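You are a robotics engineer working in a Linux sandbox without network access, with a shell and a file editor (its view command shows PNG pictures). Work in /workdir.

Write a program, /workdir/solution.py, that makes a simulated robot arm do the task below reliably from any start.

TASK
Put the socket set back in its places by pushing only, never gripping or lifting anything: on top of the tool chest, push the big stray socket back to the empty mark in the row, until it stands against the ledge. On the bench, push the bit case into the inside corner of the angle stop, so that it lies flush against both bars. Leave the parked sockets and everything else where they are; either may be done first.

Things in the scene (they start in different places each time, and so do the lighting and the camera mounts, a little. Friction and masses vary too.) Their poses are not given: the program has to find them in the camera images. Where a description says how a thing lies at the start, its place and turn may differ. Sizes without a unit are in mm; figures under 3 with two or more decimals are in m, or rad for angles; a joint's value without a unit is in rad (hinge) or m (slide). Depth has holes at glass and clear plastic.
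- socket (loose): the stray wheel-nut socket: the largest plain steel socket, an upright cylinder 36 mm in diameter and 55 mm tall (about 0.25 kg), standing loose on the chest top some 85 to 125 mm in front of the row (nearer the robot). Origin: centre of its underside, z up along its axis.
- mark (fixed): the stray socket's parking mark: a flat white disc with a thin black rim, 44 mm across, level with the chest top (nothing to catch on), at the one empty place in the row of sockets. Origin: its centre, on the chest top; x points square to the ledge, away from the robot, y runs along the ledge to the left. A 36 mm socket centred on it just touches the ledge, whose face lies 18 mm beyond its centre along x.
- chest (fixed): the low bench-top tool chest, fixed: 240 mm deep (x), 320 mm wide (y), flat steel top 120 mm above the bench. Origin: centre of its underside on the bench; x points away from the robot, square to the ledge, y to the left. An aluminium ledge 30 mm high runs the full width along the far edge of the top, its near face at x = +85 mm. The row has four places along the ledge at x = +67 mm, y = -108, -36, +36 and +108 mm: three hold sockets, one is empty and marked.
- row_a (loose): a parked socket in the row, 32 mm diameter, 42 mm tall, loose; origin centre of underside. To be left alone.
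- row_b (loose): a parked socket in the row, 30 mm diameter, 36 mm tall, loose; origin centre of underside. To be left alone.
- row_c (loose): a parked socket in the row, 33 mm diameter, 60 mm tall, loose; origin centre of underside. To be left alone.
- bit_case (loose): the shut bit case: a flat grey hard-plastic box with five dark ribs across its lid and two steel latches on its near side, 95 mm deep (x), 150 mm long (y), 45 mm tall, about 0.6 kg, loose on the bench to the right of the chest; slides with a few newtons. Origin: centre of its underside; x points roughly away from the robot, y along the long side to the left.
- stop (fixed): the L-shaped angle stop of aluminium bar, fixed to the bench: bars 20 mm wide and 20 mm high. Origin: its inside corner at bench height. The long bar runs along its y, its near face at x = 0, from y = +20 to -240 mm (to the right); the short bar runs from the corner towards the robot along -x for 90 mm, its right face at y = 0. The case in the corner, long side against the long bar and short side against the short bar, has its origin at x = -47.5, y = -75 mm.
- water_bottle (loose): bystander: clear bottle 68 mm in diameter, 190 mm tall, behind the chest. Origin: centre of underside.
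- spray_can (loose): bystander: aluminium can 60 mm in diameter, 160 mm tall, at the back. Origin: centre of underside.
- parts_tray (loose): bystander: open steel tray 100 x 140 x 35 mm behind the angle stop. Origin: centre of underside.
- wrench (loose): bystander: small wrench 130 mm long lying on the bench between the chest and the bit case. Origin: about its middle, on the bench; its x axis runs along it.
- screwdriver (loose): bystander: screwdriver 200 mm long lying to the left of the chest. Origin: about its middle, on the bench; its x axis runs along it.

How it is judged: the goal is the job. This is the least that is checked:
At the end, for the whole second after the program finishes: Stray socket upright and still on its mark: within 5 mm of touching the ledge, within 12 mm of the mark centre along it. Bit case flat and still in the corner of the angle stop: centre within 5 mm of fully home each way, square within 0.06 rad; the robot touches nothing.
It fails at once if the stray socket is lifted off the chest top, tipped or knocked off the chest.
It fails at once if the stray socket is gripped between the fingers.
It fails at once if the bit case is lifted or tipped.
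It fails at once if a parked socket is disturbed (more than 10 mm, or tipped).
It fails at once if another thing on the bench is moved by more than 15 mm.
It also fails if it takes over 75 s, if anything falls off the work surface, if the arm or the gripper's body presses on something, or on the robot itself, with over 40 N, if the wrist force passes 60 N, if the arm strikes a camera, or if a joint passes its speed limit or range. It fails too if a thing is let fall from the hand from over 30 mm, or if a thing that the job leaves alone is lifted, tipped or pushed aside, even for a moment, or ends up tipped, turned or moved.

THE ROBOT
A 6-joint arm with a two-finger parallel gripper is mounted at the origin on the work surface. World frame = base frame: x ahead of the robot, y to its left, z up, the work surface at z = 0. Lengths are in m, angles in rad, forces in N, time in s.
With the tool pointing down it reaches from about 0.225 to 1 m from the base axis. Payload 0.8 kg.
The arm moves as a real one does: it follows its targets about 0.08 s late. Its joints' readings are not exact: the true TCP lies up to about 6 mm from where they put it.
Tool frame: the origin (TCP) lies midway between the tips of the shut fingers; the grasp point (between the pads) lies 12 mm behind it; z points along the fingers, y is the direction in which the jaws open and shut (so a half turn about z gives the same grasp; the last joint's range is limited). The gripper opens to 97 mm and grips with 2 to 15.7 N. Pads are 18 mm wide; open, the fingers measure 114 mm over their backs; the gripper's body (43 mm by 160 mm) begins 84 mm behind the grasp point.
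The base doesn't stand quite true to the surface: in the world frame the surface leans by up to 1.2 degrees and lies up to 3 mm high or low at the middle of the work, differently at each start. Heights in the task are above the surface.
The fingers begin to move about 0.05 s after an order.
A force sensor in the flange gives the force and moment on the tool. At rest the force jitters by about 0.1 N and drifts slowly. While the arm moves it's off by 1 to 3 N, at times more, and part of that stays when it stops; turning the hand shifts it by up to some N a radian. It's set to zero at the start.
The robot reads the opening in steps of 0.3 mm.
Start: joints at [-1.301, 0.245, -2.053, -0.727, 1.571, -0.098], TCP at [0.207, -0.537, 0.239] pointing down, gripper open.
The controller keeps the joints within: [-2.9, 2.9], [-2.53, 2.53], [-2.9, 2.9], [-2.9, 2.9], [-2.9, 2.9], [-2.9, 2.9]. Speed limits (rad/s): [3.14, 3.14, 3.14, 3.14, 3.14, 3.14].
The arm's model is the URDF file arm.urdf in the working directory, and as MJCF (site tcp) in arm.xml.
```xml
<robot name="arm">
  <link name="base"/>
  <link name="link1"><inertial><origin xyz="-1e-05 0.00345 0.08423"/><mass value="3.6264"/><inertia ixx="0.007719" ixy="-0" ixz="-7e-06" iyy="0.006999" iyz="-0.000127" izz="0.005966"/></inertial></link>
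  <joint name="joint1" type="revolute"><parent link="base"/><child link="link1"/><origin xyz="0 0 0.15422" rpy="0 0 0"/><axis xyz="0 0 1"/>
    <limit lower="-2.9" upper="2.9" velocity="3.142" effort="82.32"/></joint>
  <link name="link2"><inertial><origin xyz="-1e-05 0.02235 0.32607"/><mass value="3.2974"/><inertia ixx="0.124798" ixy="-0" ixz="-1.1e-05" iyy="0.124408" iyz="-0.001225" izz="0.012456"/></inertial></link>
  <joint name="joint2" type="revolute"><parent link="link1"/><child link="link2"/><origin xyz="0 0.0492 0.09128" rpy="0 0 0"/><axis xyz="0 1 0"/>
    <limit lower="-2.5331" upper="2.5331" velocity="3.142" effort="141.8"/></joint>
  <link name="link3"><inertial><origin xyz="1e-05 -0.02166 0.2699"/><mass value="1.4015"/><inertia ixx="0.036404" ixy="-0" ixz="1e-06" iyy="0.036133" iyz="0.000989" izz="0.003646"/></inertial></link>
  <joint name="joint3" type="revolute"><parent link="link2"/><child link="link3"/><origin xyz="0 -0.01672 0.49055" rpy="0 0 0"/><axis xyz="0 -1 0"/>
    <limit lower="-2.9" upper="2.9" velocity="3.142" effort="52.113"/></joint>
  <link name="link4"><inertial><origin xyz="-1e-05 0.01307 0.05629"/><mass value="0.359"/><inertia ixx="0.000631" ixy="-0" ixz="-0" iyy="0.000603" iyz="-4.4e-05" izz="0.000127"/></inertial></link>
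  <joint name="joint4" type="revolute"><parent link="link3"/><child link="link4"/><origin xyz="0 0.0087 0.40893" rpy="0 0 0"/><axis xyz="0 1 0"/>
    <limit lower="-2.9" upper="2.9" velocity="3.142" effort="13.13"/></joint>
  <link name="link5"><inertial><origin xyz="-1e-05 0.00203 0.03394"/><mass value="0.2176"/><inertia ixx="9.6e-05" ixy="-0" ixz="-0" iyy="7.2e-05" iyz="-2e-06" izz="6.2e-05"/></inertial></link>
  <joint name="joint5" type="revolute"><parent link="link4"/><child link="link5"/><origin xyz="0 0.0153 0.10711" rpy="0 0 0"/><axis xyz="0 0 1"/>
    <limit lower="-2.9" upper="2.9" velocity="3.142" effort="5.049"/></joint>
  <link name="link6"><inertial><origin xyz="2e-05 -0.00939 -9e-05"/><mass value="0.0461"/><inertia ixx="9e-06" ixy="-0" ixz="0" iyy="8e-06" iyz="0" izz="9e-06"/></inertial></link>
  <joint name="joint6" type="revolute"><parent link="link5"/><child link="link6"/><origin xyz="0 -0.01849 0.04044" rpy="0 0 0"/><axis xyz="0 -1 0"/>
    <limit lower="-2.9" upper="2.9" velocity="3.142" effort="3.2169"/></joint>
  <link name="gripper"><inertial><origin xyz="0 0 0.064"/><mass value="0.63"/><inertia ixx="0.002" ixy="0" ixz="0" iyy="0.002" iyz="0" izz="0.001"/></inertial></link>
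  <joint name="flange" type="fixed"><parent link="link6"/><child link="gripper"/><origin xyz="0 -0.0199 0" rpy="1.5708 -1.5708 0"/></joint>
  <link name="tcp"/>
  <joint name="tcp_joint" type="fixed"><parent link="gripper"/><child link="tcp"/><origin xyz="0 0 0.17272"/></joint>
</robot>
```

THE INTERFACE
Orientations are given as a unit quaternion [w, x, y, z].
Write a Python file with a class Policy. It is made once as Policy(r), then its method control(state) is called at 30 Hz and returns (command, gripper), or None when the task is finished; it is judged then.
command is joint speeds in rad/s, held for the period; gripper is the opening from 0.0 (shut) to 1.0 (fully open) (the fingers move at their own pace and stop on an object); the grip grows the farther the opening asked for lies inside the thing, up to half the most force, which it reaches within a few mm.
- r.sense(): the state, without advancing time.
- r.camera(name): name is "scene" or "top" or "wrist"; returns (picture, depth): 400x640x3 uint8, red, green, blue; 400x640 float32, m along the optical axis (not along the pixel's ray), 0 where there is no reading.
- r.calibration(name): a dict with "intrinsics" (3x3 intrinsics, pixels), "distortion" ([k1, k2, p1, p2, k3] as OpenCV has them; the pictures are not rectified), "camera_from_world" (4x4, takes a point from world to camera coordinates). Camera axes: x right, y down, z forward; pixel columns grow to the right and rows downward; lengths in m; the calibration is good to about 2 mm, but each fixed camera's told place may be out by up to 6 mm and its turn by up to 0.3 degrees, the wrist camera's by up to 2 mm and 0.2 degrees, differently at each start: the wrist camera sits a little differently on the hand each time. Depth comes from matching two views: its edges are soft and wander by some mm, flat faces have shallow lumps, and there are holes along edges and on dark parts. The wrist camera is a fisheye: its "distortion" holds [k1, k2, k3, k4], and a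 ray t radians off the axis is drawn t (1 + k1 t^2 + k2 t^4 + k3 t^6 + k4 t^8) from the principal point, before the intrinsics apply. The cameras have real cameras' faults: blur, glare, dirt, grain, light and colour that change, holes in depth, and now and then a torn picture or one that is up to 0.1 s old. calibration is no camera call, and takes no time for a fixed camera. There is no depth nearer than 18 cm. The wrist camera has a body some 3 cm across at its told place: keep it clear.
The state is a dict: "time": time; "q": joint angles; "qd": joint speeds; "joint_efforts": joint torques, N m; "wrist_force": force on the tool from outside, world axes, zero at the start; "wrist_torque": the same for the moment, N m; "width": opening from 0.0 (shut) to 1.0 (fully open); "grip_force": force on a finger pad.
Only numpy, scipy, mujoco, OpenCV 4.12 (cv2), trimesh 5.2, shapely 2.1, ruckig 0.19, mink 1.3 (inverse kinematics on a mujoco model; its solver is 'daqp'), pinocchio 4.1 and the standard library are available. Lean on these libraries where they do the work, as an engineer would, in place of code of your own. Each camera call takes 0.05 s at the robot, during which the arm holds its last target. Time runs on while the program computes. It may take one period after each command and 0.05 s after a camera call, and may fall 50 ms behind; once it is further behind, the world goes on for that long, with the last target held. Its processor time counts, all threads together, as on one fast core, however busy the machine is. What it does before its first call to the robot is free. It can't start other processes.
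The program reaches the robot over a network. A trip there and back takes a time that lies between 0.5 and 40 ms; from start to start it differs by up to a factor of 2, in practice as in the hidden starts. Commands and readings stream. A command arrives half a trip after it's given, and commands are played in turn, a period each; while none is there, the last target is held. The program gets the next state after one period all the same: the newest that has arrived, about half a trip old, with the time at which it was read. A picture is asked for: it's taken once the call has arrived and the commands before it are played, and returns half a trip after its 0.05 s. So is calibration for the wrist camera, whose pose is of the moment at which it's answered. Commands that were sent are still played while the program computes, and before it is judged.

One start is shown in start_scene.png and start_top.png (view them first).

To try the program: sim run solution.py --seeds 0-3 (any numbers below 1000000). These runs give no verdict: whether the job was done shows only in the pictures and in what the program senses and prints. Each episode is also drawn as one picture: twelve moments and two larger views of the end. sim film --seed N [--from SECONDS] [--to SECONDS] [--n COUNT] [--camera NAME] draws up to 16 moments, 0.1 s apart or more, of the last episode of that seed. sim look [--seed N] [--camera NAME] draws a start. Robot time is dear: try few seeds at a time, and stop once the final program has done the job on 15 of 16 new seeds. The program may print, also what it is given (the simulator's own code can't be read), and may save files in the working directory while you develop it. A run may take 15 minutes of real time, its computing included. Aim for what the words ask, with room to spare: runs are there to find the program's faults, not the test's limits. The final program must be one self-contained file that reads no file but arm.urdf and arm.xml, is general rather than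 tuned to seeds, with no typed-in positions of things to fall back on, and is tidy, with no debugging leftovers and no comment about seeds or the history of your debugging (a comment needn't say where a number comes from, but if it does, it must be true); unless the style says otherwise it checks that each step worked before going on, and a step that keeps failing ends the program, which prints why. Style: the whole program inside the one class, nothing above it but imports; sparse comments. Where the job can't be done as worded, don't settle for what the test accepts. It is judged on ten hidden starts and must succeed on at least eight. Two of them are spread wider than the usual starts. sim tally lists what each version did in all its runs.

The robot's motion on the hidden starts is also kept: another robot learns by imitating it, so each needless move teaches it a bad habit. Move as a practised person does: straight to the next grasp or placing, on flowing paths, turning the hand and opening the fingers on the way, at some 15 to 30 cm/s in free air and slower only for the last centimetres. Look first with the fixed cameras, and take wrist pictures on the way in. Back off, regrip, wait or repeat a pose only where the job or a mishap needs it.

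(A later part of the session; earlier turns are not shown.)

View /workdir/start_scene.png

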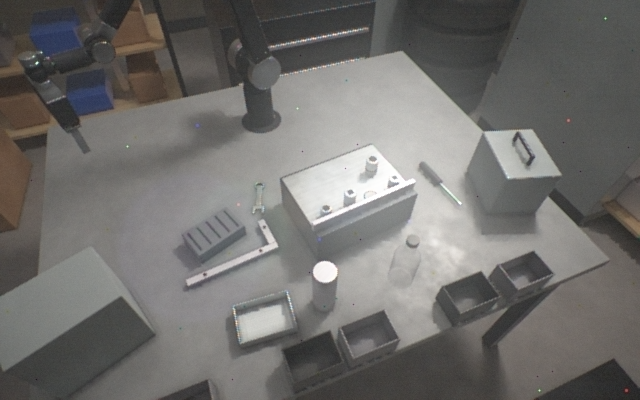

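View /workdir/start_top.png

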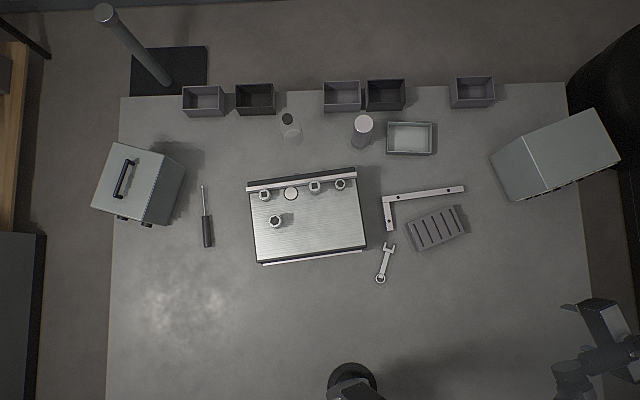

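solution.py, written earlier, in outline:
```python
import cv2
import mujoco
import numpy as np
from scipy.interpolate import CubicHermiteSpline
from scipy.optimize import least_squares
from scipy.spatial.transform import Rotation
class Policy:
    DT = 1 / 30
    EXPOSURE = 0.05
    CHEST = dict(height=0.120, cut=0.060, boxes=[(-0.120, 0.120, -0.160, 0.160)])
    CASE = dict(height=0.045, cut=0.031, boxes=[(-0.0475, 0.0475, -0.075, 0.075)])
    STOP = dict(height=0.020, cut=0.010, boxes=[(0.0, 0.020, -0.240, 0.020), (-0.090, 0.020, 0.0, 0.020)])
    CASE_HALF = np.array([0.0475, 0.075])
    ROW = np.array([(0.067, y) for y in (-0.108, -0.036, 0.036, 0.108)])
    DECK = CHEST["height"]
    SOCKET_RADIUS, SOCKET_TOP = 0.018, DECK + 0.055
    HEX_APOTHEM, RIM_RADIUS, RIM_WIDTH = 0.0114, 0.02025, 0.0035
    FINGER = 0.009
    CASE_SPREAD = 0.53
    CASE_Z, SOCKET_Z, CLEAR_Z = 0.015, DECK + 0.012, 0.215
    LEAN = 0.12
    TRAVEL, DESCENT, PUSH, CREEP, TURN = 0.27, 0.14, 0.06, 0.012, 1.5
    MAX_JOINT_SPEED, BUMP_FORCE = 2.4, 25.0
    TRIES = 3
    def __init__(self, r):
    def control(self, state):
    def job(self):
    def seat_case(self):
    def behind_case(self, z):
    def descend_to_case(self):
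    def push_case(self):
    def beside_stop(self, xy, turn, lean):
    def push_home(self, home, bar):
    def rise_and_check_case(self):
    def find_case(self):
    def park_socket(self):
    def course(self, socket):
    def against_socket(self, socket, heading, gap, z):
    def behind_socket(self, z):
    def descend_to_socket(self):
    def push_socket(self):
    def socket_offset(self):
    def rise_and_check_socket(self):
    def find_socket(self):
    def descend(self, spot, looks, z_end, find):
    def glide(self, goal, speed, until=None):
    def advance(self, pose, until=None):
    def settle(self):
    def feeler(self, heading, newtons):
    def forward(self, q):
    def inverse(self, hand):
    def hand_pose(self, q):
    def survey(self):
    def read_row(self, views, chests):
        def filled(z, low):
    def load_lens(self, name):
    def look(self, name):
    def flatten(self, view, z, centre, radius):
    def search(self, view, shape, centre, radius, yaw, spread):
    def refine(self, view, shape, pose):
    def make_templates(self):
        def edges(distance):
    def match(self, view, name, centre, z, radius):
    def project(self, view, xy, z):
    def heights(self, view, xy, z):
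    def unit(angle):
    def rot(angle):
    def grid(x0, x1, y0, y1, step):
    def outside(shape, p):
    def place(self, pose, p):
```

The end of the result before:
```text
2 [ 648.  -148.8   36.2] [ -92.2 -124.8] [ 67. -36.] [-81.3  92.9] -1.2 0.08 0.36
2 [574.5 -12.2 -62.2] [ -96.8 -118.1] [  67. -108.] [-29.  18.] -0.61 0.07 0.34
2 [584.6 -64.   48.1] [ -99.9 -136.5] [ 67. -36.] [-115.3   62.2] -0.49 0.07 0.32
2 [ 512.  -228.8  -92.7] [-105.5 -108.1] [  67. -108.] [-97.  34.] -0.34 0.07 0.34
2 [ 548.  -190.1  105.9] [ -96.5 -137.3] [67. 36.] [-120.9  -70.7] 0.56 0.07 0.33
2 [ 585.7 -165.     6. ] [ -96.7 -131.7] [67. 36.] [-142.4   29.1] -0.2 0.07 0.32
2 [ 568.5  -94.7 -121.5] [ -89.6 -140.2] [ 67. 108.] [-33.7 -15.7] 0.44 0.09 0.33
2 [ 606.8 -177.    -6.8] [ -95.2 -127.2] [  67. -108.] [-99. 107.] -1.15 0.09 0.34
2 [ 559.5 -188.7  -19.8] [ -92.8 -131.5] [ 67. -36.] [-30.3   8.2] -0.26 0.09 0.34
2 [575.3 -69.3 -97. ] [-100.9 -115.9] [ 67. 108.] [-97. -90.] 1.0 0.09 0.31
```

```bash
cd /workdir; sim run dev.py --seeds 0-1
```

```text
seed 0: ran (17.71 s, 0.43 s of it while the program computed)
  peaks (forces smoothed over 0.04 s; joint_speed as a share of its limit): {'wrist_N': 17.3, 'joint_speed': 0.63}
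  printed:
    /workdir/data/r_9942059962.pkl
    survey 2 stop [ 647.5 -149.4   40. ] case [ -91.5 -124. ] 0.12 mark [ 594.3   40.3 -121.3] sock [-80.4  92.8]
     fc t=2.4 z=96 -9.7 [ 645.1 -146.9   39.7] [ 558.5 -276.3  147.9]
     fc t=2.7 z=63 -9.6 [ 645.1 -147.4   39.9] [ 558.4 -276.2  148.2]
     felt 10.0 t=4.9 [-102.5 -130.9]
     felt 10.0 t=8.1 [ -46. -159.]
     fc t=8.9 z=87 -9.9 [ 645.9 -147.8   41.8] [ 599.2 -226.2   27.3]
    Case: 2.4 and 1.3 mm from the bars, -0.015 rad askew.
     fs t=11.3 z=199 -10.0 [518.7 142.7] [ 591.8   41.3 -121.3] [0.89, 0.77]
     fs t=11.6 z=169 -10.1 [518.7 142.7] [ 592.3   41.3 -121.3] [0.89, 0.76]
     so t=12.3 [26.1 -1.3] [-85.3  91.7] -1.13 0.86
     so t=12.9 [26.1 -1.8] [-70.6  61. ] -0.96 0.87
     so t=13.5 [26.  -1.2] [-52.   35.6] -0.76 0.87
     so t=14.1 [26.2 -1.4] [-30.4  13.9] -0.59 0.88
    The socket did not come up against the ledge.
    Socket: -0.9 mm from the ledge, -4.2 mm along it from the mark.
    Done: the case is in the corner and the socket is on its mark.
seed 1: ran (18.95 s, 0.39 s of it while the program computed)
  peaks (forces smoothed over 0.04 s; joint_speed as a share of its limit): {'wrist_N': 17.79, 'joint_speed': 0.51}
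  printed:
    /workdir/data/r_9899416584.pkl
    survey 2 stop [ 548.6 -191.3  107.8] case [ -98.  -135.2] 0.14 mark [575.7 147.3 107.9] sock [-119.5  -73.5]
     fc t=2.0 z=96 -0.1 [ 546.4 -191.4  115.2] [ 465.8 -337.2  253.5]
     fc t=2.3 z=63 None [ 546.4 -191.4  115.2] [ 465.8 -337.2  253.5]
     fc t=3.3 z=94 -0.1 [ 546.2 -191.6  117.9] [ 465.7 -337.3  249.2]
     felt 10.0 t=6.2 [-103.3 -141.9]
     felt 10.0 t=9.6 [ -46.2 -161.1]
     fc t=10.4 z=96 -0.8 [ 545.2 -194.1  114.5] [ 505.5 -275.7  105.9]
    Case: 1.3 and 1.6 mm from the bars, -0.009 rad askew.
     fs t=12.3 z=209 -1.5 [460.3  59.3] [575.7 145.3 107.9] [0.83, 0.78]
     fs t=12.6 z=179 -0.7 [460.8  58.8] [575.7 144.3 107.9] [0.82, 0.76]
     so t=13.3 [26.4 -0.8] [-121.8  -72.3] 0.56 0.78
     so t=13.9 [26.3 -0.1] [-93.7 -55.3] 0.56 0.79
     so t=14.5 [26.3 -0.1] [-66.4 -38.6] 0.54 0.79
     so t=15.1 [26.7 -0.4] [-38.3 -22.4] 0.53 0.78
     felt 4.0 t=16.5 [2.3 1.2]
    Socket: -1.4 mm from the ledge, 1.2 mm along it from the mark.
    Done: the case is in the corner and the socket is on its mark.
seed 0 drawn, picture: /workdir/pics/film_14_0.png
seed 1 drawn, picture: /workdir/pics/film_14_1.png
2 run
```

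View /workdir/pics/film_14_0.png

```bash
cd /workdir; cat > plot.py <<'E'
import pickle,sys,numpy as np,cv2
rows=[]
for f in sys.argv[1:]:
    d=pickle.load(open(f,'rb'));L=d['log'];t=np.array([l[0]['time'] for l in L]);F=np.array([l[0]['wrist_force'] for l in L]);H=np.array([l[1] for l in L])
    im=np.full((500,1900,3),255,np.uint8);X=t/t[-1]*1890
    for k in range(int(t[-1])+1): cv2.line(im,(int(k/t[-1]*1890),0),(int(k/t[-1]*1890),500),(220,)*3);cv2.putText(im,str(k),(int(k/t[-1]*1890),12),0,.4,(0,0,0))
    for k in range(0,500,50): cv2.line(im,(0,k),(1900,k),(220,)*3)
    def pl(y,c): cv2.polylines(im,[np.int32(np.c_[X,y])],False,c)
    pl(200+10*(F[:,0]*np.cos(H[:,3])+F[:,1]*np.sin(H[:,3])),(0,0,255));pl(200+10*(-F[:,0]*np.sin(H[:,3])+F[:,1]*np.cos(H[:,3])),(0,160,0));pl(200-10*F[:,2],(255,0,0))
    pl(499-500*np.linalg.norm(np.gradient(H[:,:3],t+np.arange(len(t))*1e-6,axis=0),axis=1),(0,0,0));pl(499-500*H[:,2],(200,0,200))
    rows.append(im)
cv2.imwrite('o.png',np.vstack(rows))
E
python plot.py data/r_9942059962.pkl data/r_9899416584.pkl
cat > vw.py <<'E'
import pickle,sys,numpy as np,cv2
d=pickle.load(open(sys.argv[1],'rb'));V=[v for v in d['views'] if v['n']=='wrist']
ims=[v['im'][0][...,::-1] for v in V]
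def dep(z):
    c=cv2.applyColorMap(np.uint8((z*2000)%256),cv2.COLORMAP_JET);c[z==0]=0;return c
ims+=[dep(V[int(i)]['im'][1]) for i in sys.argv[2:]]
while len(ims)%3: ims.append(ims[0]*0)
cv2.imwrite('o2.png',np.vstack([np.hstack(ims[i:i+3]) for i in range(0,len(ims),3)]))
E
python vw.py data/r_9899416584.pkl 1 3
```

View /workdir/o.png

View /workdir/o2.png

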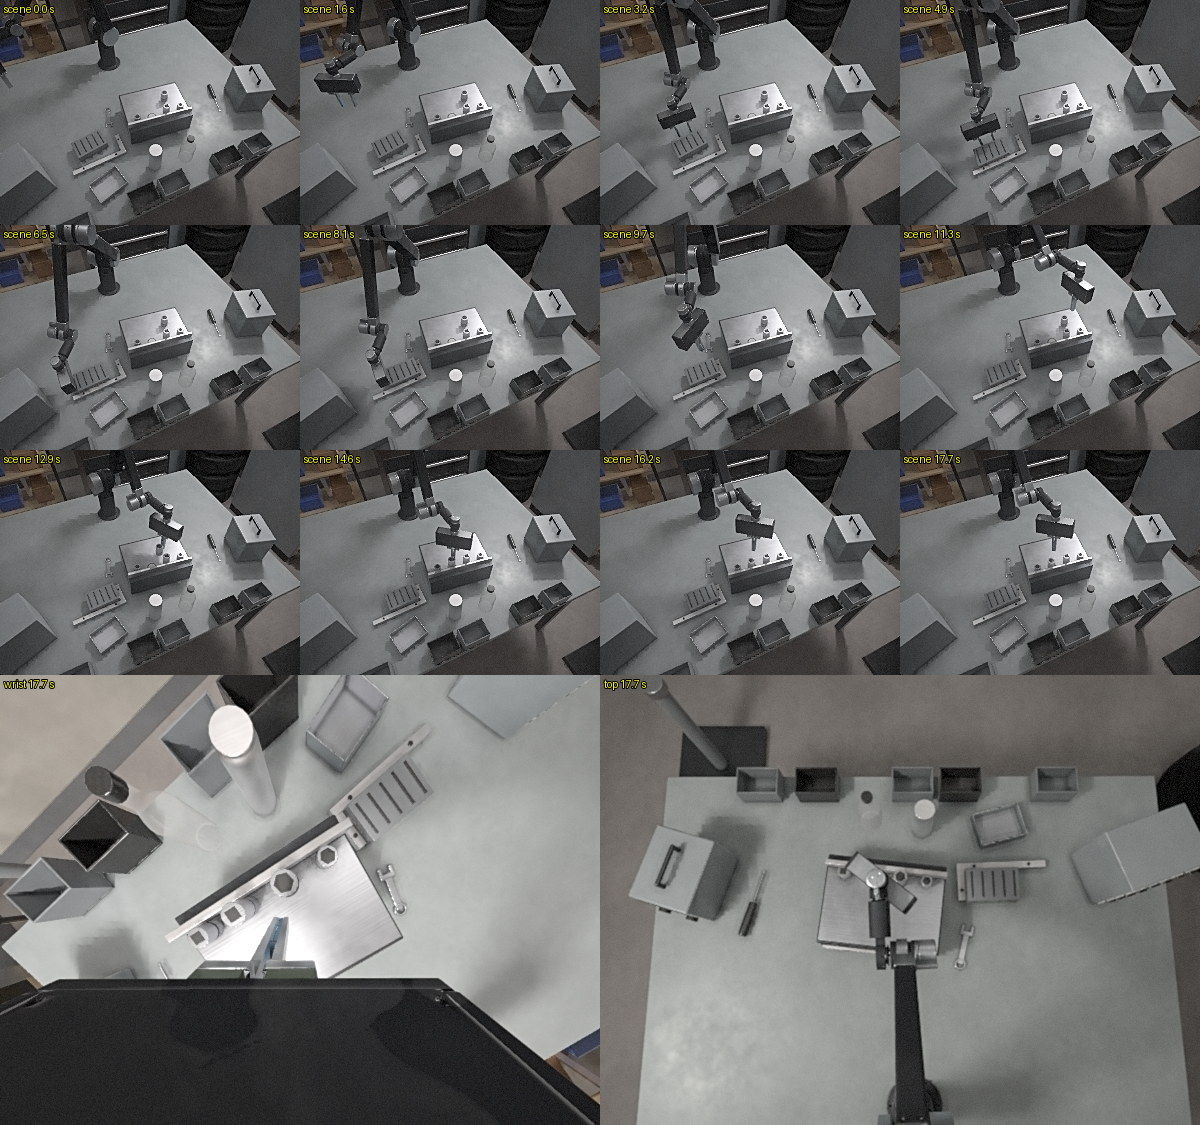

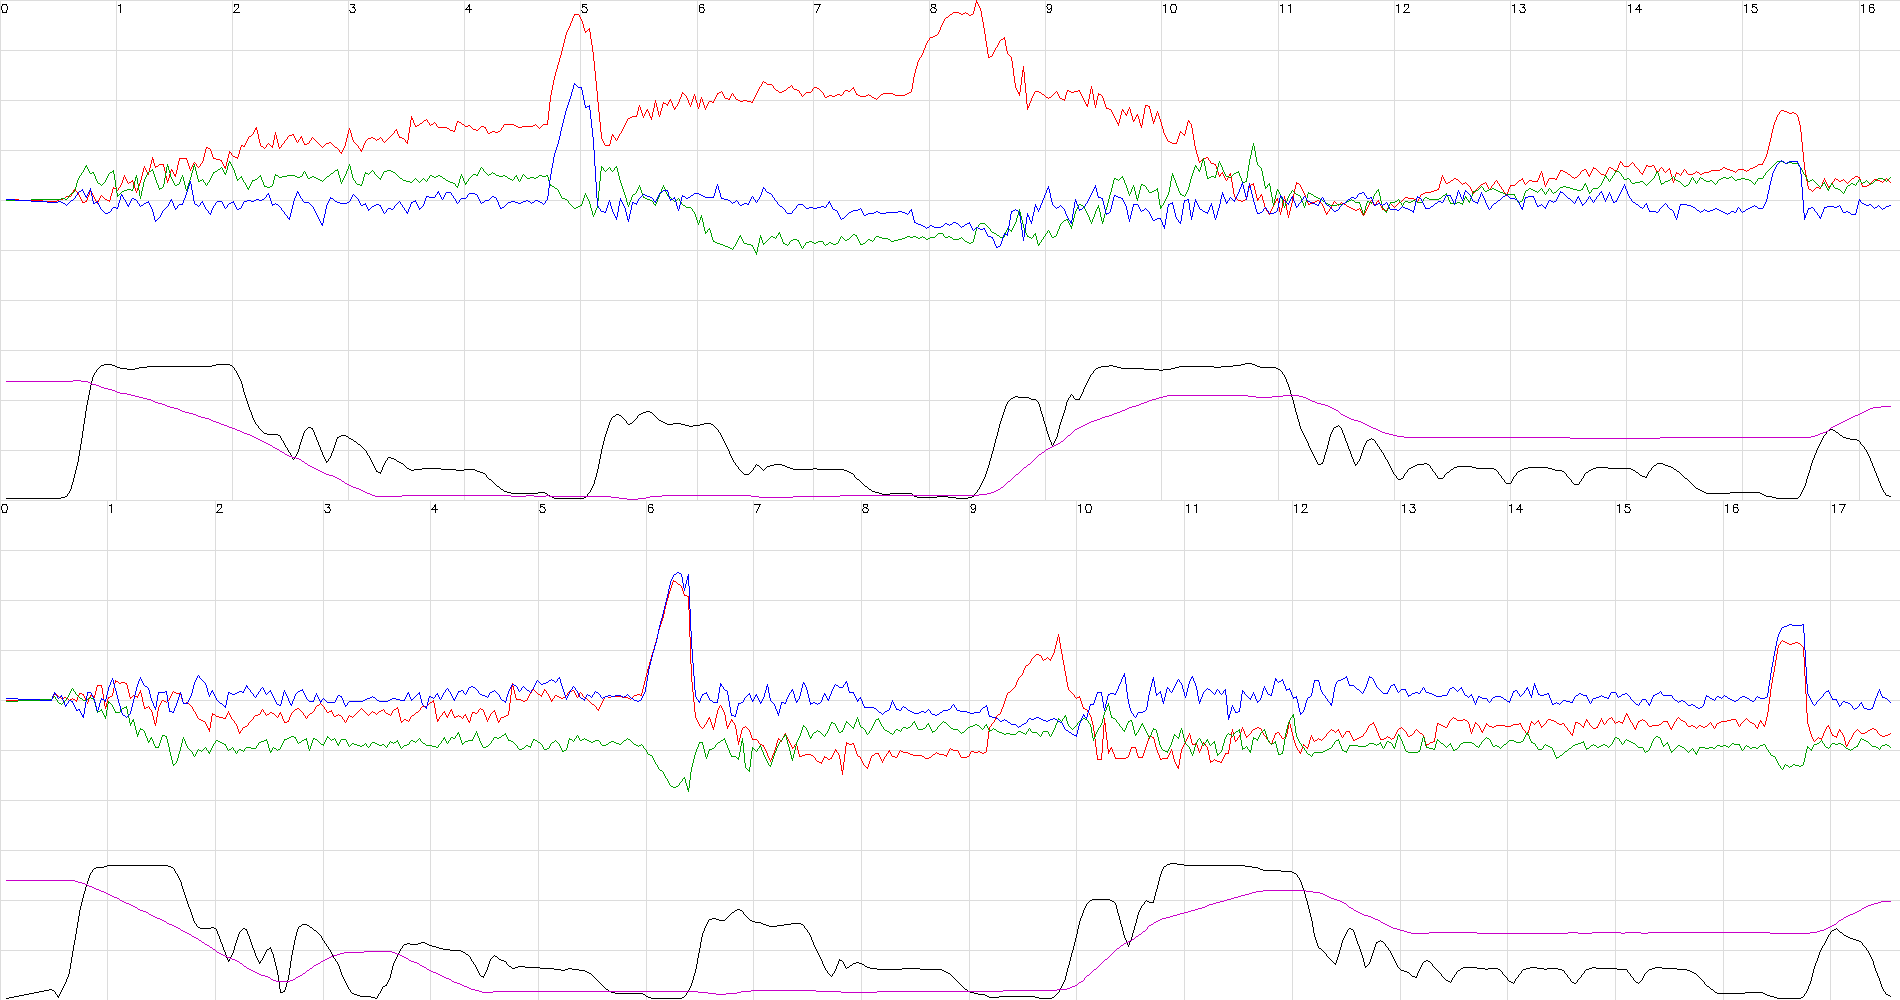

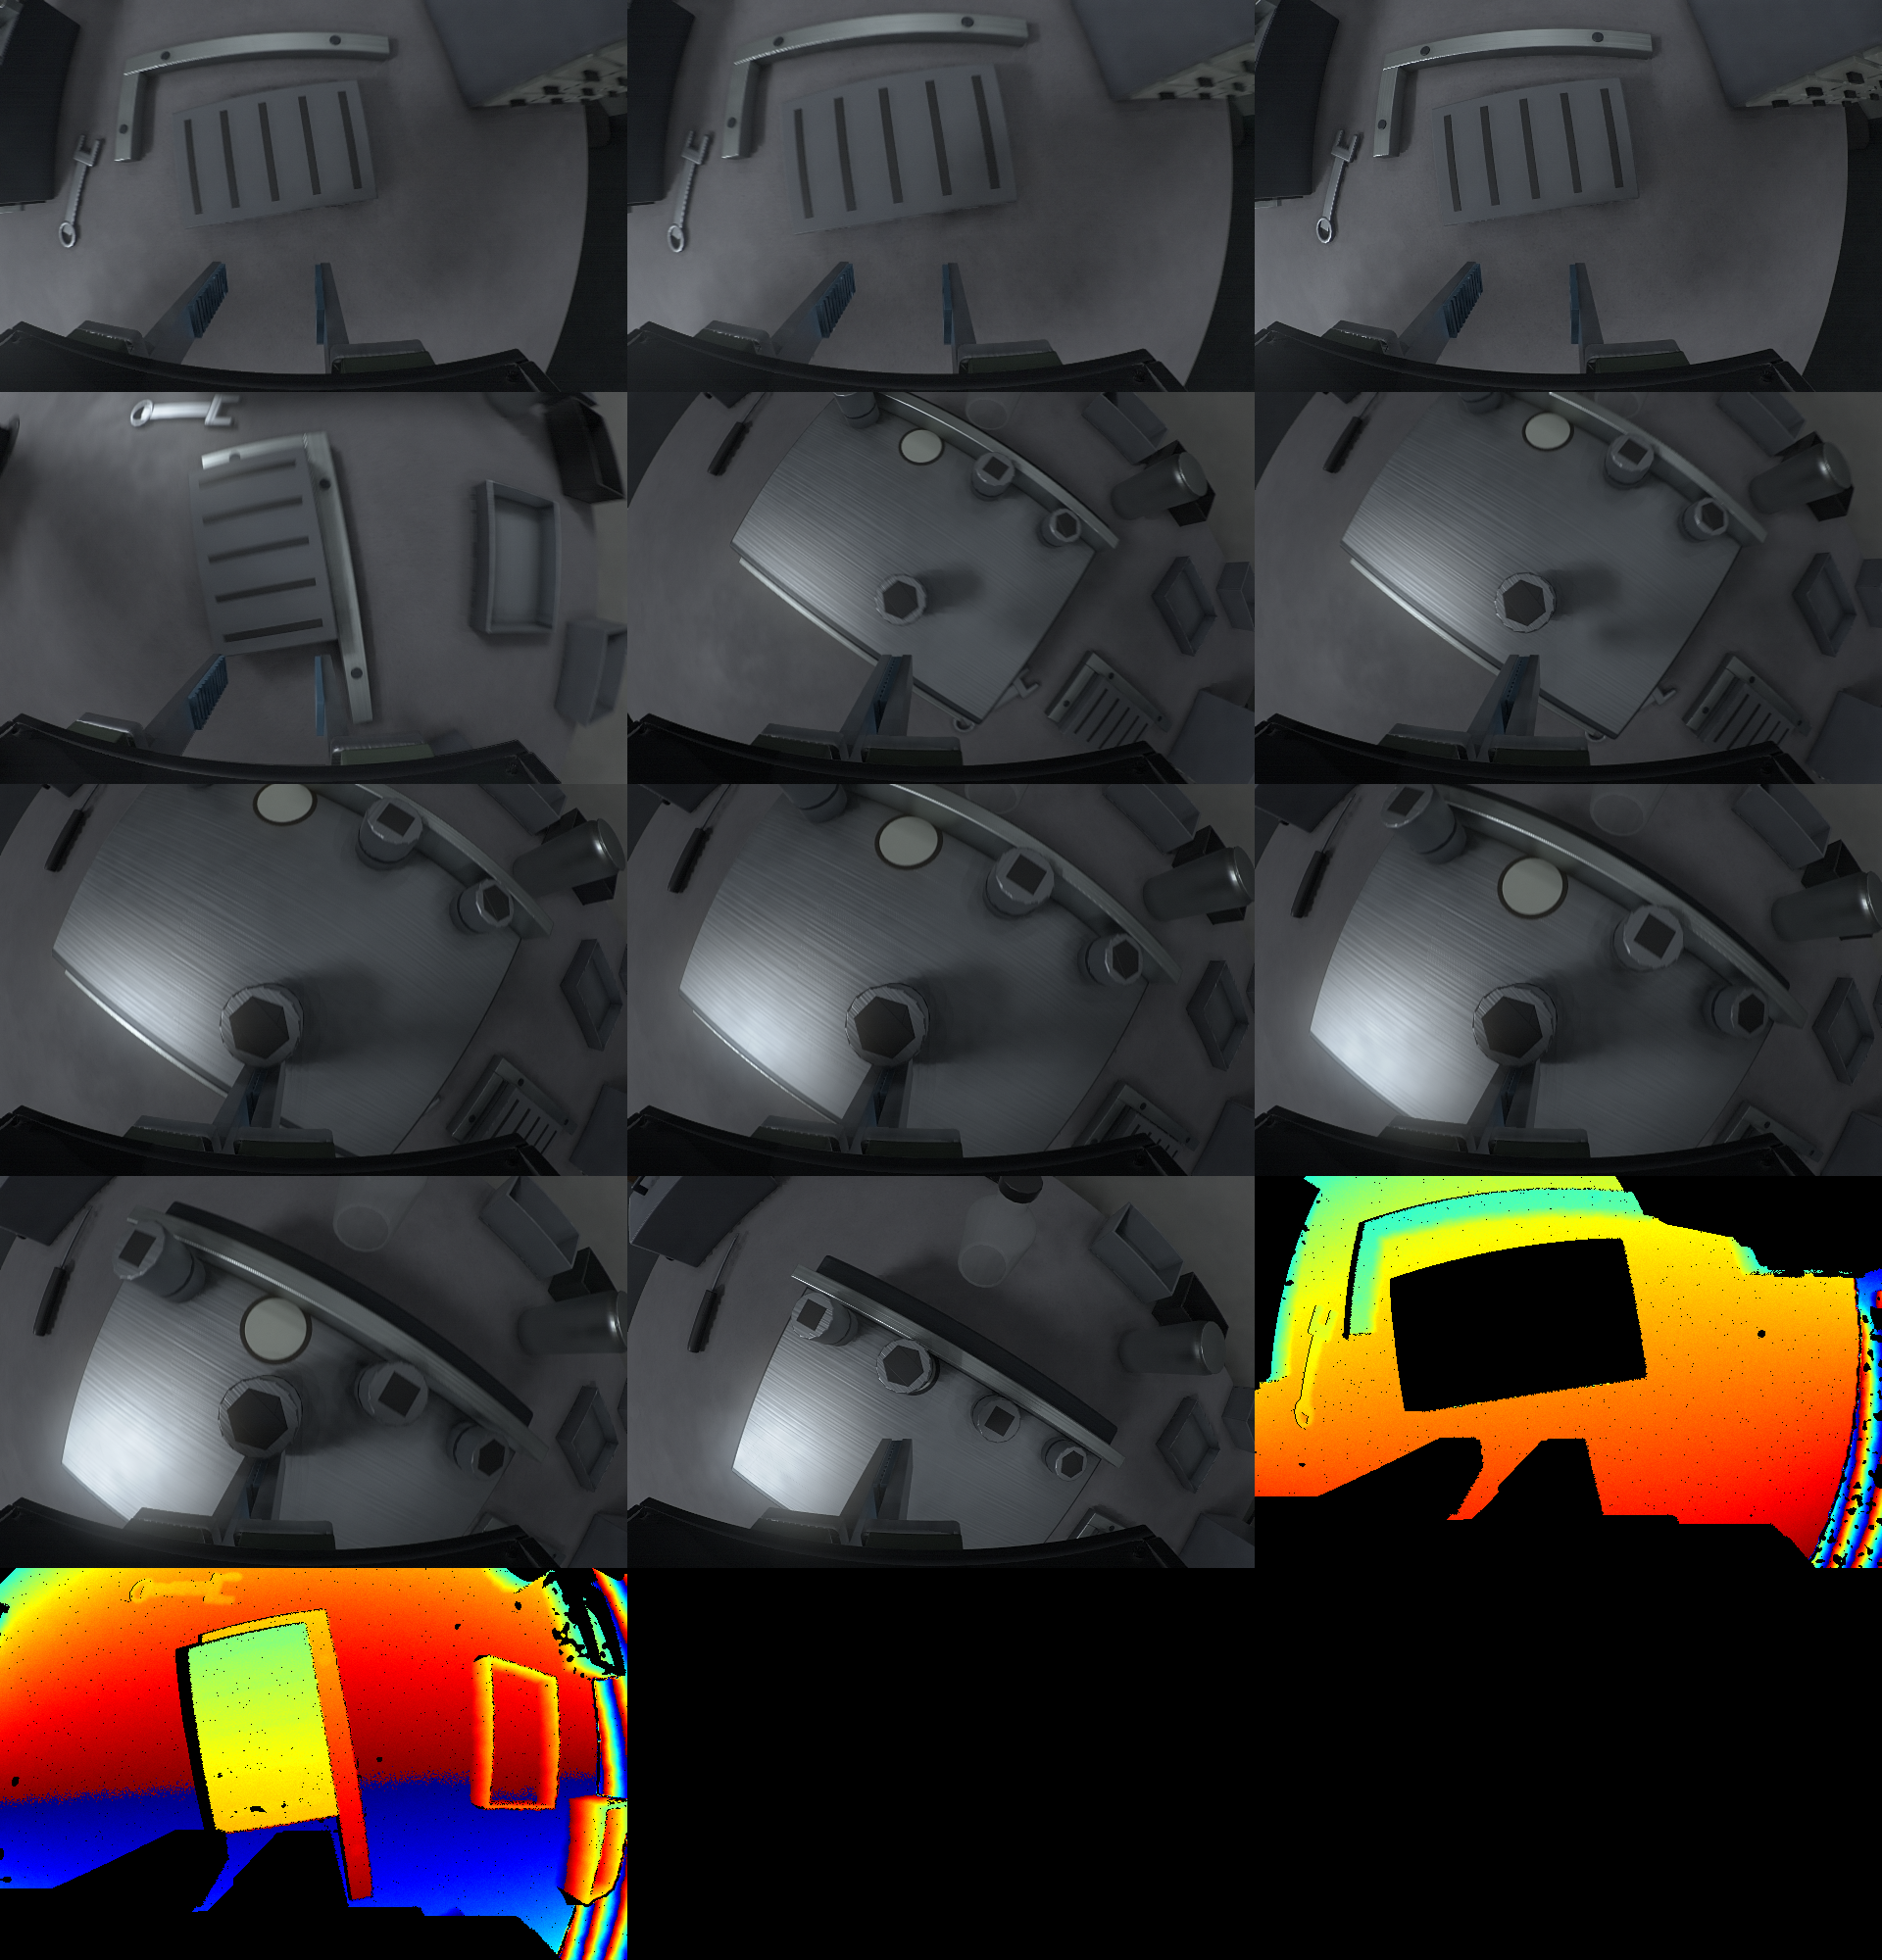

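```bash
cd /workdir; cat > an.py <<'E'
import pickle,sys,numpy as np,cv2
from solution import Policy
np.set_printoptions(precision=1,suppress=True,linewidth=200)
def load(f):
    d=pickle.load(open(f,'rb'));P=Policy.__new__(Policy);P.templates=P.make_templates();return d,P
def view(d,v):
    lens=d['lenses'][v['n']];pic,depth=v['im'];depth=depth[::lens['step'],::lens['step']]
    return dict(lens=lens,pose=v['pose'].copy(),hand=v['hand'],points=cv2.transform(lens["rays"] * np.where(depth > 0, depth, np.nan)[..., None], v['pose'][:3]),grey=cv2.cvtColor(pic,cv2.COLOR_RGB2GRAY).astype(np.float32))
if __name__=='__main__':
  o=[]
  for f in sys.argv[1:]:
    d,P=load(f)
    v=[v for v in d['views'] if v['n']=='wrist' and v['hand'][3]-d['stop'][2]>.9 and v['hand'][2]<.14][0]
    w=view(d,v);P.flatten(w,0,w['hand'][:2],.25);r=[]
    for z,sh,pose in((.045,P.CASE,d['case']),(.02,P.STOP,d['stop'])):
        g=P.place(d['stop'],P.grid(-.11,.035,-.2,.035,.00025))
        im=cv2.remap(w['grey'],P.project(w,g,z),None,cv2.INTER_CUBIC);im=cv2.cvtColor(np.uint8(np.clip(im*128/im.mean(),0,255)),cv2.COLOR_GRAY2BGR)
        dd=abs(P.outside(sh,P.local(pose,g)))<.00013;dd&=((np.indices(dd.shape).sum(0)//20)%2==0);im[dd]=(0,0,255);r.append(im)
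    o.append(np.hstack(r))
  cv2.imwrite('o.png',np.vstack(o))
E
python an.py data/r_9942059962.pkl data/r_9899416584.pkl
python - <<'E'
from an import *
d,P=load('data/r_9942059962.pkl')
for st,h,g in d['log']:
    if 4.5<st['time']<5.6 or 7.7<st['time']<8.9:
        f=lambda h:np.r_[P.local(d['stop'],h[:2]),h[2],h[3]-d['stop'][2],h[4]]*1e3
        print(round(st['time'],2),f(h),f(g),st['wrist_force'],round(st['grip_force'],1))
E
```

View /workdir/o.png

```text
4.51 [-106.3 -130.1    6.    -1.9  121.4] [-105.5 -129.7    5.4   -2.   120. ] [-7.2 -2.8 -0.2] 0.6
4.54 [-105.9 -130.1    6.    -1.9  121.4] [-105.1 -129.7    5.4   -2.   120. ] [-7.3 -2.4 -0.1] 0.6
4.58 [-105.5 -130.1    6.    -1.9  121.4] [-104.7 -129.7    5.4   -2.   120. ] [-7.3 -2.5 -0.3] 0.6
4.61 [-105.1 -130.1    6.    -2.   121.4] [-104.3 -129.7    5.4   -2.   120. ] [-7.5 -2.4 -0. ] 0.6
4.64 [-104.7 -130.1    6.    -2.   121.4] [-103.9 -129.7    5.4   -2.   120. ] [-7.1 -2.7 -0.2] 0.6
4.67 [-104.3 -130.1    6.    -1.9  121.4] [-103.5 -129.7    5.4   -2.   120. ] [-7.5 -2.7 -0.5] 0.6
4.71 [-103.9 -130.1    6.    -1.9  121.4] [-103.1 -129.7    5.4   -2.   120. ] [-7.5 -2.8  0.1] 0.6
4.74 [-103.7 -130.2    5.9   -2.   120.8] [-102.7 -129.7    5.4   -2.   120. ] [-10.2  -1.9   2.3] 2.0
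4.78 [-103.6 -130.2    5.9   -2.1  120.2] [-102.3 -129.7    5.4   -2.   120. ] [-12.2  -1.7   4.5] 3.0
4.81 [-103.6 -130.2    5.9   -2.2  119.6] [-101.9 -129.7    5.4   -2.   120. ] [-13.6  -1.5   5.8] 3.6
4.84 [-103.6 -130.2    5.8   -2.4  119.1] [-101.5 -129.7    5.4   -2.   120. ] [-15.   -0.7   7.6] 4.4
4.88 [-103.5 -130.2    5.8   -2.5  118.5] [-101.5 -129.8    5.4   -1.7  120. ] [-16.6  -0.7   9.1] 5.2
4.91 [-103.5 -130.2    5.8   -2.6  117.9] [-101.8 -129.9    5.4   -0.3  119.9] [-17.6  -0.2  10.2] 5.9
4.94 [-103.5 -130.2    5.8   -2.6  117.6] [-102.3 -130.3    5.4    3.3  119.7] [-18.5   0.1  11.6] 6.3
4.97 [-103.5 -130.2    5.8   -2.6  117.5] [-103.4 -131.1    5.4   10.3  119.3] [-18.5  -0.1  11.2] 6.1
5.01 [-103.5 -130.2    5.8   -2.6  117.5] [-105.2 -132.3    5.4   21.7  118.7] [-18.1  -0.2  11.2] 6.0
5.04 [-103.6 -130.2    5.7    1.   117.2] [-107.8 -134.1    5.4   38.1  117.9] [-16.7  -1.3   9.2] 5.2
5.08 [-103.7 -130.3    5.7    8.8  116.8] [-111.1 -136.4    5.4   59.5  116.7] [-17.1  -0.6   9.5] 5.7
5.11 [-104.2 -130.8    5.4   22.8  116.4] [-114.9 -139.3    5.4   85.9  115.3] [-14.6   0.8   5.8] 3.9
5.14 [-105.  -131.6    5.2   41.6  117.2] [-119.  -142.7    5.4  116.9  113.6] [-10.4  -0.3  -0.6] 1.6
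5.17 [-106.3 -133.7    5.1   64.5  117.8] [-123.  -146.5    5.4  151.7  111.8] [-5.9 -4.  -1.2] 0.0
5.21 [-108.5 -136.7    4.8   90.7  117.4] [-126.6 -150.7    5.4  189.9  109.7] [-5.1 -3.6 -1.3] 0.0
5.24 [-111.7 -140.2    4.1  120.6  115.5] [-129.6 -155.2    5.4  230.8  107.6] [-4.9 -4.1 -0.1] 0.0
5.28 [-115.5 -143.8    3.3  153.8  112.5] [-131.9 -160.1    5.4  274.1  105.2] [-5.8 -4.  -1. ] 0.0
5.31 [-119.4 -147.7    2.7  190.3  109.4] [-133.4 -165.1    5.4  319.7  102.8] [-5.  -4.7 -1.9] 0.0
5.34 [-123.6 -151.5    1.9  229.4  105.6] [-134.2 -170.4    5.4  367.   100.3] [-5.9 -3.6  0.2] 0.0
5.38 [-127.8 -154.9    0.8  271.   100.9] [-134.4 -175.7    5.4  415.4   97.7] [-6.8 -2.9 -0.6] 0.0
5.41 [-130.9 -158.9   -0.1  315.    96.9] [-134.1 -181.     5.4  464.4   95.1] [-7.9 -2.2 -2.1] 0.0
5.44 [-132.7 -163.5   -0.4  360.8   94. ] [-133.3 -186.1    5.4  513.5   92.4] [-7.5 -3.6 -0.3] 0.0
5.47 [-133.3 -168.8   -0.2  408.1   92. ] [-132.2 -191.2    5.4  562.5   89.8] [-7.2 -4.3 -0.5] 0.0
5.51 [-132.9 -174.3    0.6  456.3   90.6] [-130.6 -196.1    5.4  611.6   87.2] [-7.6 -5.8  0.1] 0.0
5.54 [-131.8 -179.8    1.7  505.    89.7] [-128.7 -200.8    5.4  660.7   84.6] [-6.9 -4.6  0.5] 0.0
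5.58 [-130.1 -185.2    3.   553.9   89. ] [-126.4 -205.3    5.4  709.8   81.9] [-7.5 -5.1  0.3] 0.0
7.71 [ -47.  -160.3    6.1 1568.8   34.6] [ -47.6 -158.5    5.4 1568.8   36. ] [ -3.6 -10.6  -1.2] 0.5
7.74 [ -47.  -159.9    6.1 1568.7   34.5] [ -47.6 -158.1    5.4 1568.8   36. ] [ -3.6 -10.6  -1.2] 0.5
7.78 [ -47.  -159.5    6.1 1568.7   34.5] [ -47.6 -157.7    5.4 1568.8   36. ] [ -3.4 -10.6  -1.2] 0.5
7.81 [ -47.  -159.2    6.1 1568.7   34.5] [ -47.6 -157.3    5.4 1568.8   36. ] [ -3.2 -10.8  -1.4] 0.5
7.84 [ -47.  -158.8    6.1 1568.7   34.5] [ -47.6 -156.9    5.4 1568.8   36. ] [ -3.3 -11.   -0.9] 0.5
7.88 [ -47.1 -158.5    6.1 1568.5   34.2] [ -47.6 -156.5    5.4 1568.8   36. ] [ -3.1 -12.7  -2.2] 1.6
7.91 [ -47.1 -158.5    6.2 1568.3   33.6] [ -47.6 -156.1    5.4 1568.8   36. ] [ -3.3 -14.1  -2.5] 2.1
7.94 [ -47.1 -158.4    6.3 1568.    33.3] [ -47.6 -155.7    5.4 1568.8   36. ] [ -3.1 -14.6  -2.6] 2.4
7.97 [ -47.1 -158.4    6.4 1567.8   32.9] [ -47.5 -155.3    5.4 1568.8   36. ] [ -3.4 -15.8  -2.8] 2.8
8.01 [ -47.1 -158.4    6.5 1567.6   32.3] [ -47.5 -154.9    5.4 1568.8   36. ] [ -3.1 -16.3  -2.6] 3.1
8.04 [ -47.1 -158.4    6.6 1567.4   31.6] [ -47.5 -154.5    5.4 1568.8   36. ] [ -3.1 -16.4  -2.7] 3.3
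8.07 [ -47.1 -158.4    6.7 1567.2   30.9] [ -47.5 -154.1    5.4 1568.8   36. ] [ -2.7 -16.8  -2.7] 3.6
8.11 [ -47.1 -158.4    6.9 1567.1   30.1] [ -47.5 -153.7    5.4 1568.8   36. ] [ -2.7 -17.7  -2.7] 3.9
8.14 [ -47.1 -158.4    7.  1566.9   29.3] [ -47.5 -153.8    5.4 1568.8   36. ] [ -3.1 -18.3  -2.4] 4.2
8.18 [ -47.1 -158.4    7.2 1566.8   28.6] [ -47.5 -153.9    5.4 1568.8   36. ] [ -2.9 -18.6  -2.6] 4.4
8.21 [ -47.1 -158.4    7.3 1566.7   28.1] [ -47.5 -154.2    5.5 1568.8   36. ] [ -3.2 -18.8  -2.3] 4.5
8.24 [ -47.1 -158.4    7.4 1566.6   28. ] [ -47.5 -154.9    5.7 1568.8   36. ] [ -3.2 -18.9  -2.3] 4.5
8.28 [ -47.1 -158.4    7.4 1566.6   28. ] [ -47.6 -155.9    6.1 1568.7   36. ] [ -3.1 -18.7  -2.7] 4.4
8.31 [ -47.1 -158.4    7.4 1566.6   28. ] [ -47.6 -157.2    6.9 1568.1   36.2] [ -3.4 -18.9  -2.5] 4.4
8.34 [ -47.1 -158.4    7.5 1566.6   28. ] [ -47.6 -158.8    8.1 1566.4   36.7] [ -3.6 -18.6  -2.2] 4.3
8.38 [ -47.1 -158.4    7.6 1566.6   28. ] [ -47.6 -160.4   10.1 1563.2   37.6] [ -3.5 -18.8  -3. ] 4.3
8.41 [ -47.2 -158.4    7.8 1566.5   28.4] [ -47.6 -161.8   12.9 1558.    39. ] [ -2.1 -20.4  -2.7] 5.2
8.44 [ -47.5 -158.4    8.3 1565.8   29.7] [ -47.6 -162.9   16.7 1550.5   41.1] [ -1.6 -19.2  -2.9] 4.6
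8.47 [ -47.9 -158.5    9.3 1564.9   32.3] [ -47.6 -163.5   21.3 1540.7   43.9] [ -1.7 -17.   -2.9] 3.5
8.51 [ -48.3 -158.5   10.9 1561.5   36. ] [ -47.6 -163.7   26.6 1528.9   47.2] [ -2.3 -14.3  -3.7] 2.9
8.54 [ -48.8 -158.5   13.5 1555.9   39.7] [ -47.6 -163.5   32.6 1515.6   50.9] [ -2.8 -14.6  -3.8] 2.5
8.57 [ -49.2 -158.6   17.  1547.3   43.1] [ -47.6 -163.    38.9 1501.2   54.9] [ -3.2 -15.3  -4.7] 2.4
8.61 [ -49.4 -158.5   21.7 1536.4   46.6] [ -47.6 -162.4   45.4 1486.3   59.1] [ -3.6 -15.9  -4.6] 2.3
8.64 [ -49.4 -158.3   27.2 1523.9   50.4] [ -47.6 -161.8   51.9 1471.3   63.3] [ -3.7 -16.3  -3.3] 2.1
8.68 [ -49.2 -157.8   33.4 1510.4   54.5] [ -47.6 -161.2   58.5 1456.3   67.5] [ -3.1 -14.6  -3.6] 1.8
8.71 [ -48.9 -157.    40.  1496.1   59.1] [ -47.6 -160.6   65.  1441.3   71.7] [ -3.7 -14.1  -1.2] 1.3
8.74 [ -48.6 -156.    46.7 1481.5   64.3] [ -47.6 -160.    71.6 1426.3   75.9] [ -2.9 -11.2  -1. ] 0.6
8.78 [ -48.4 -154.8   53.4 1466.8   69.4] [ -47.6 -159.4   78.1 1411.3   80.1] [ -1.6 -10.4  -1.2] 0.4
8.81 [ -48.5 -154.5   60.2 1453.1   71.2] [ -47.6 -158.8   84.7 1396.3   84.3] [ -3.7 -13.1  -4. ] 1.8
8.84 [ -48.1 -153.2   66.9 1437.3   78.1] [ -47.6 -158.2   91.2 1381.3   88.5] [-4.5 -8.7 -1.3] 0.0
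8.88 [ -48.  -152.3   73.5 1422.6   82.5] [ -47.6 -157.6   97.8 1366.3   92.7] [-4.9 -9.5 -2.3] 0.0
```

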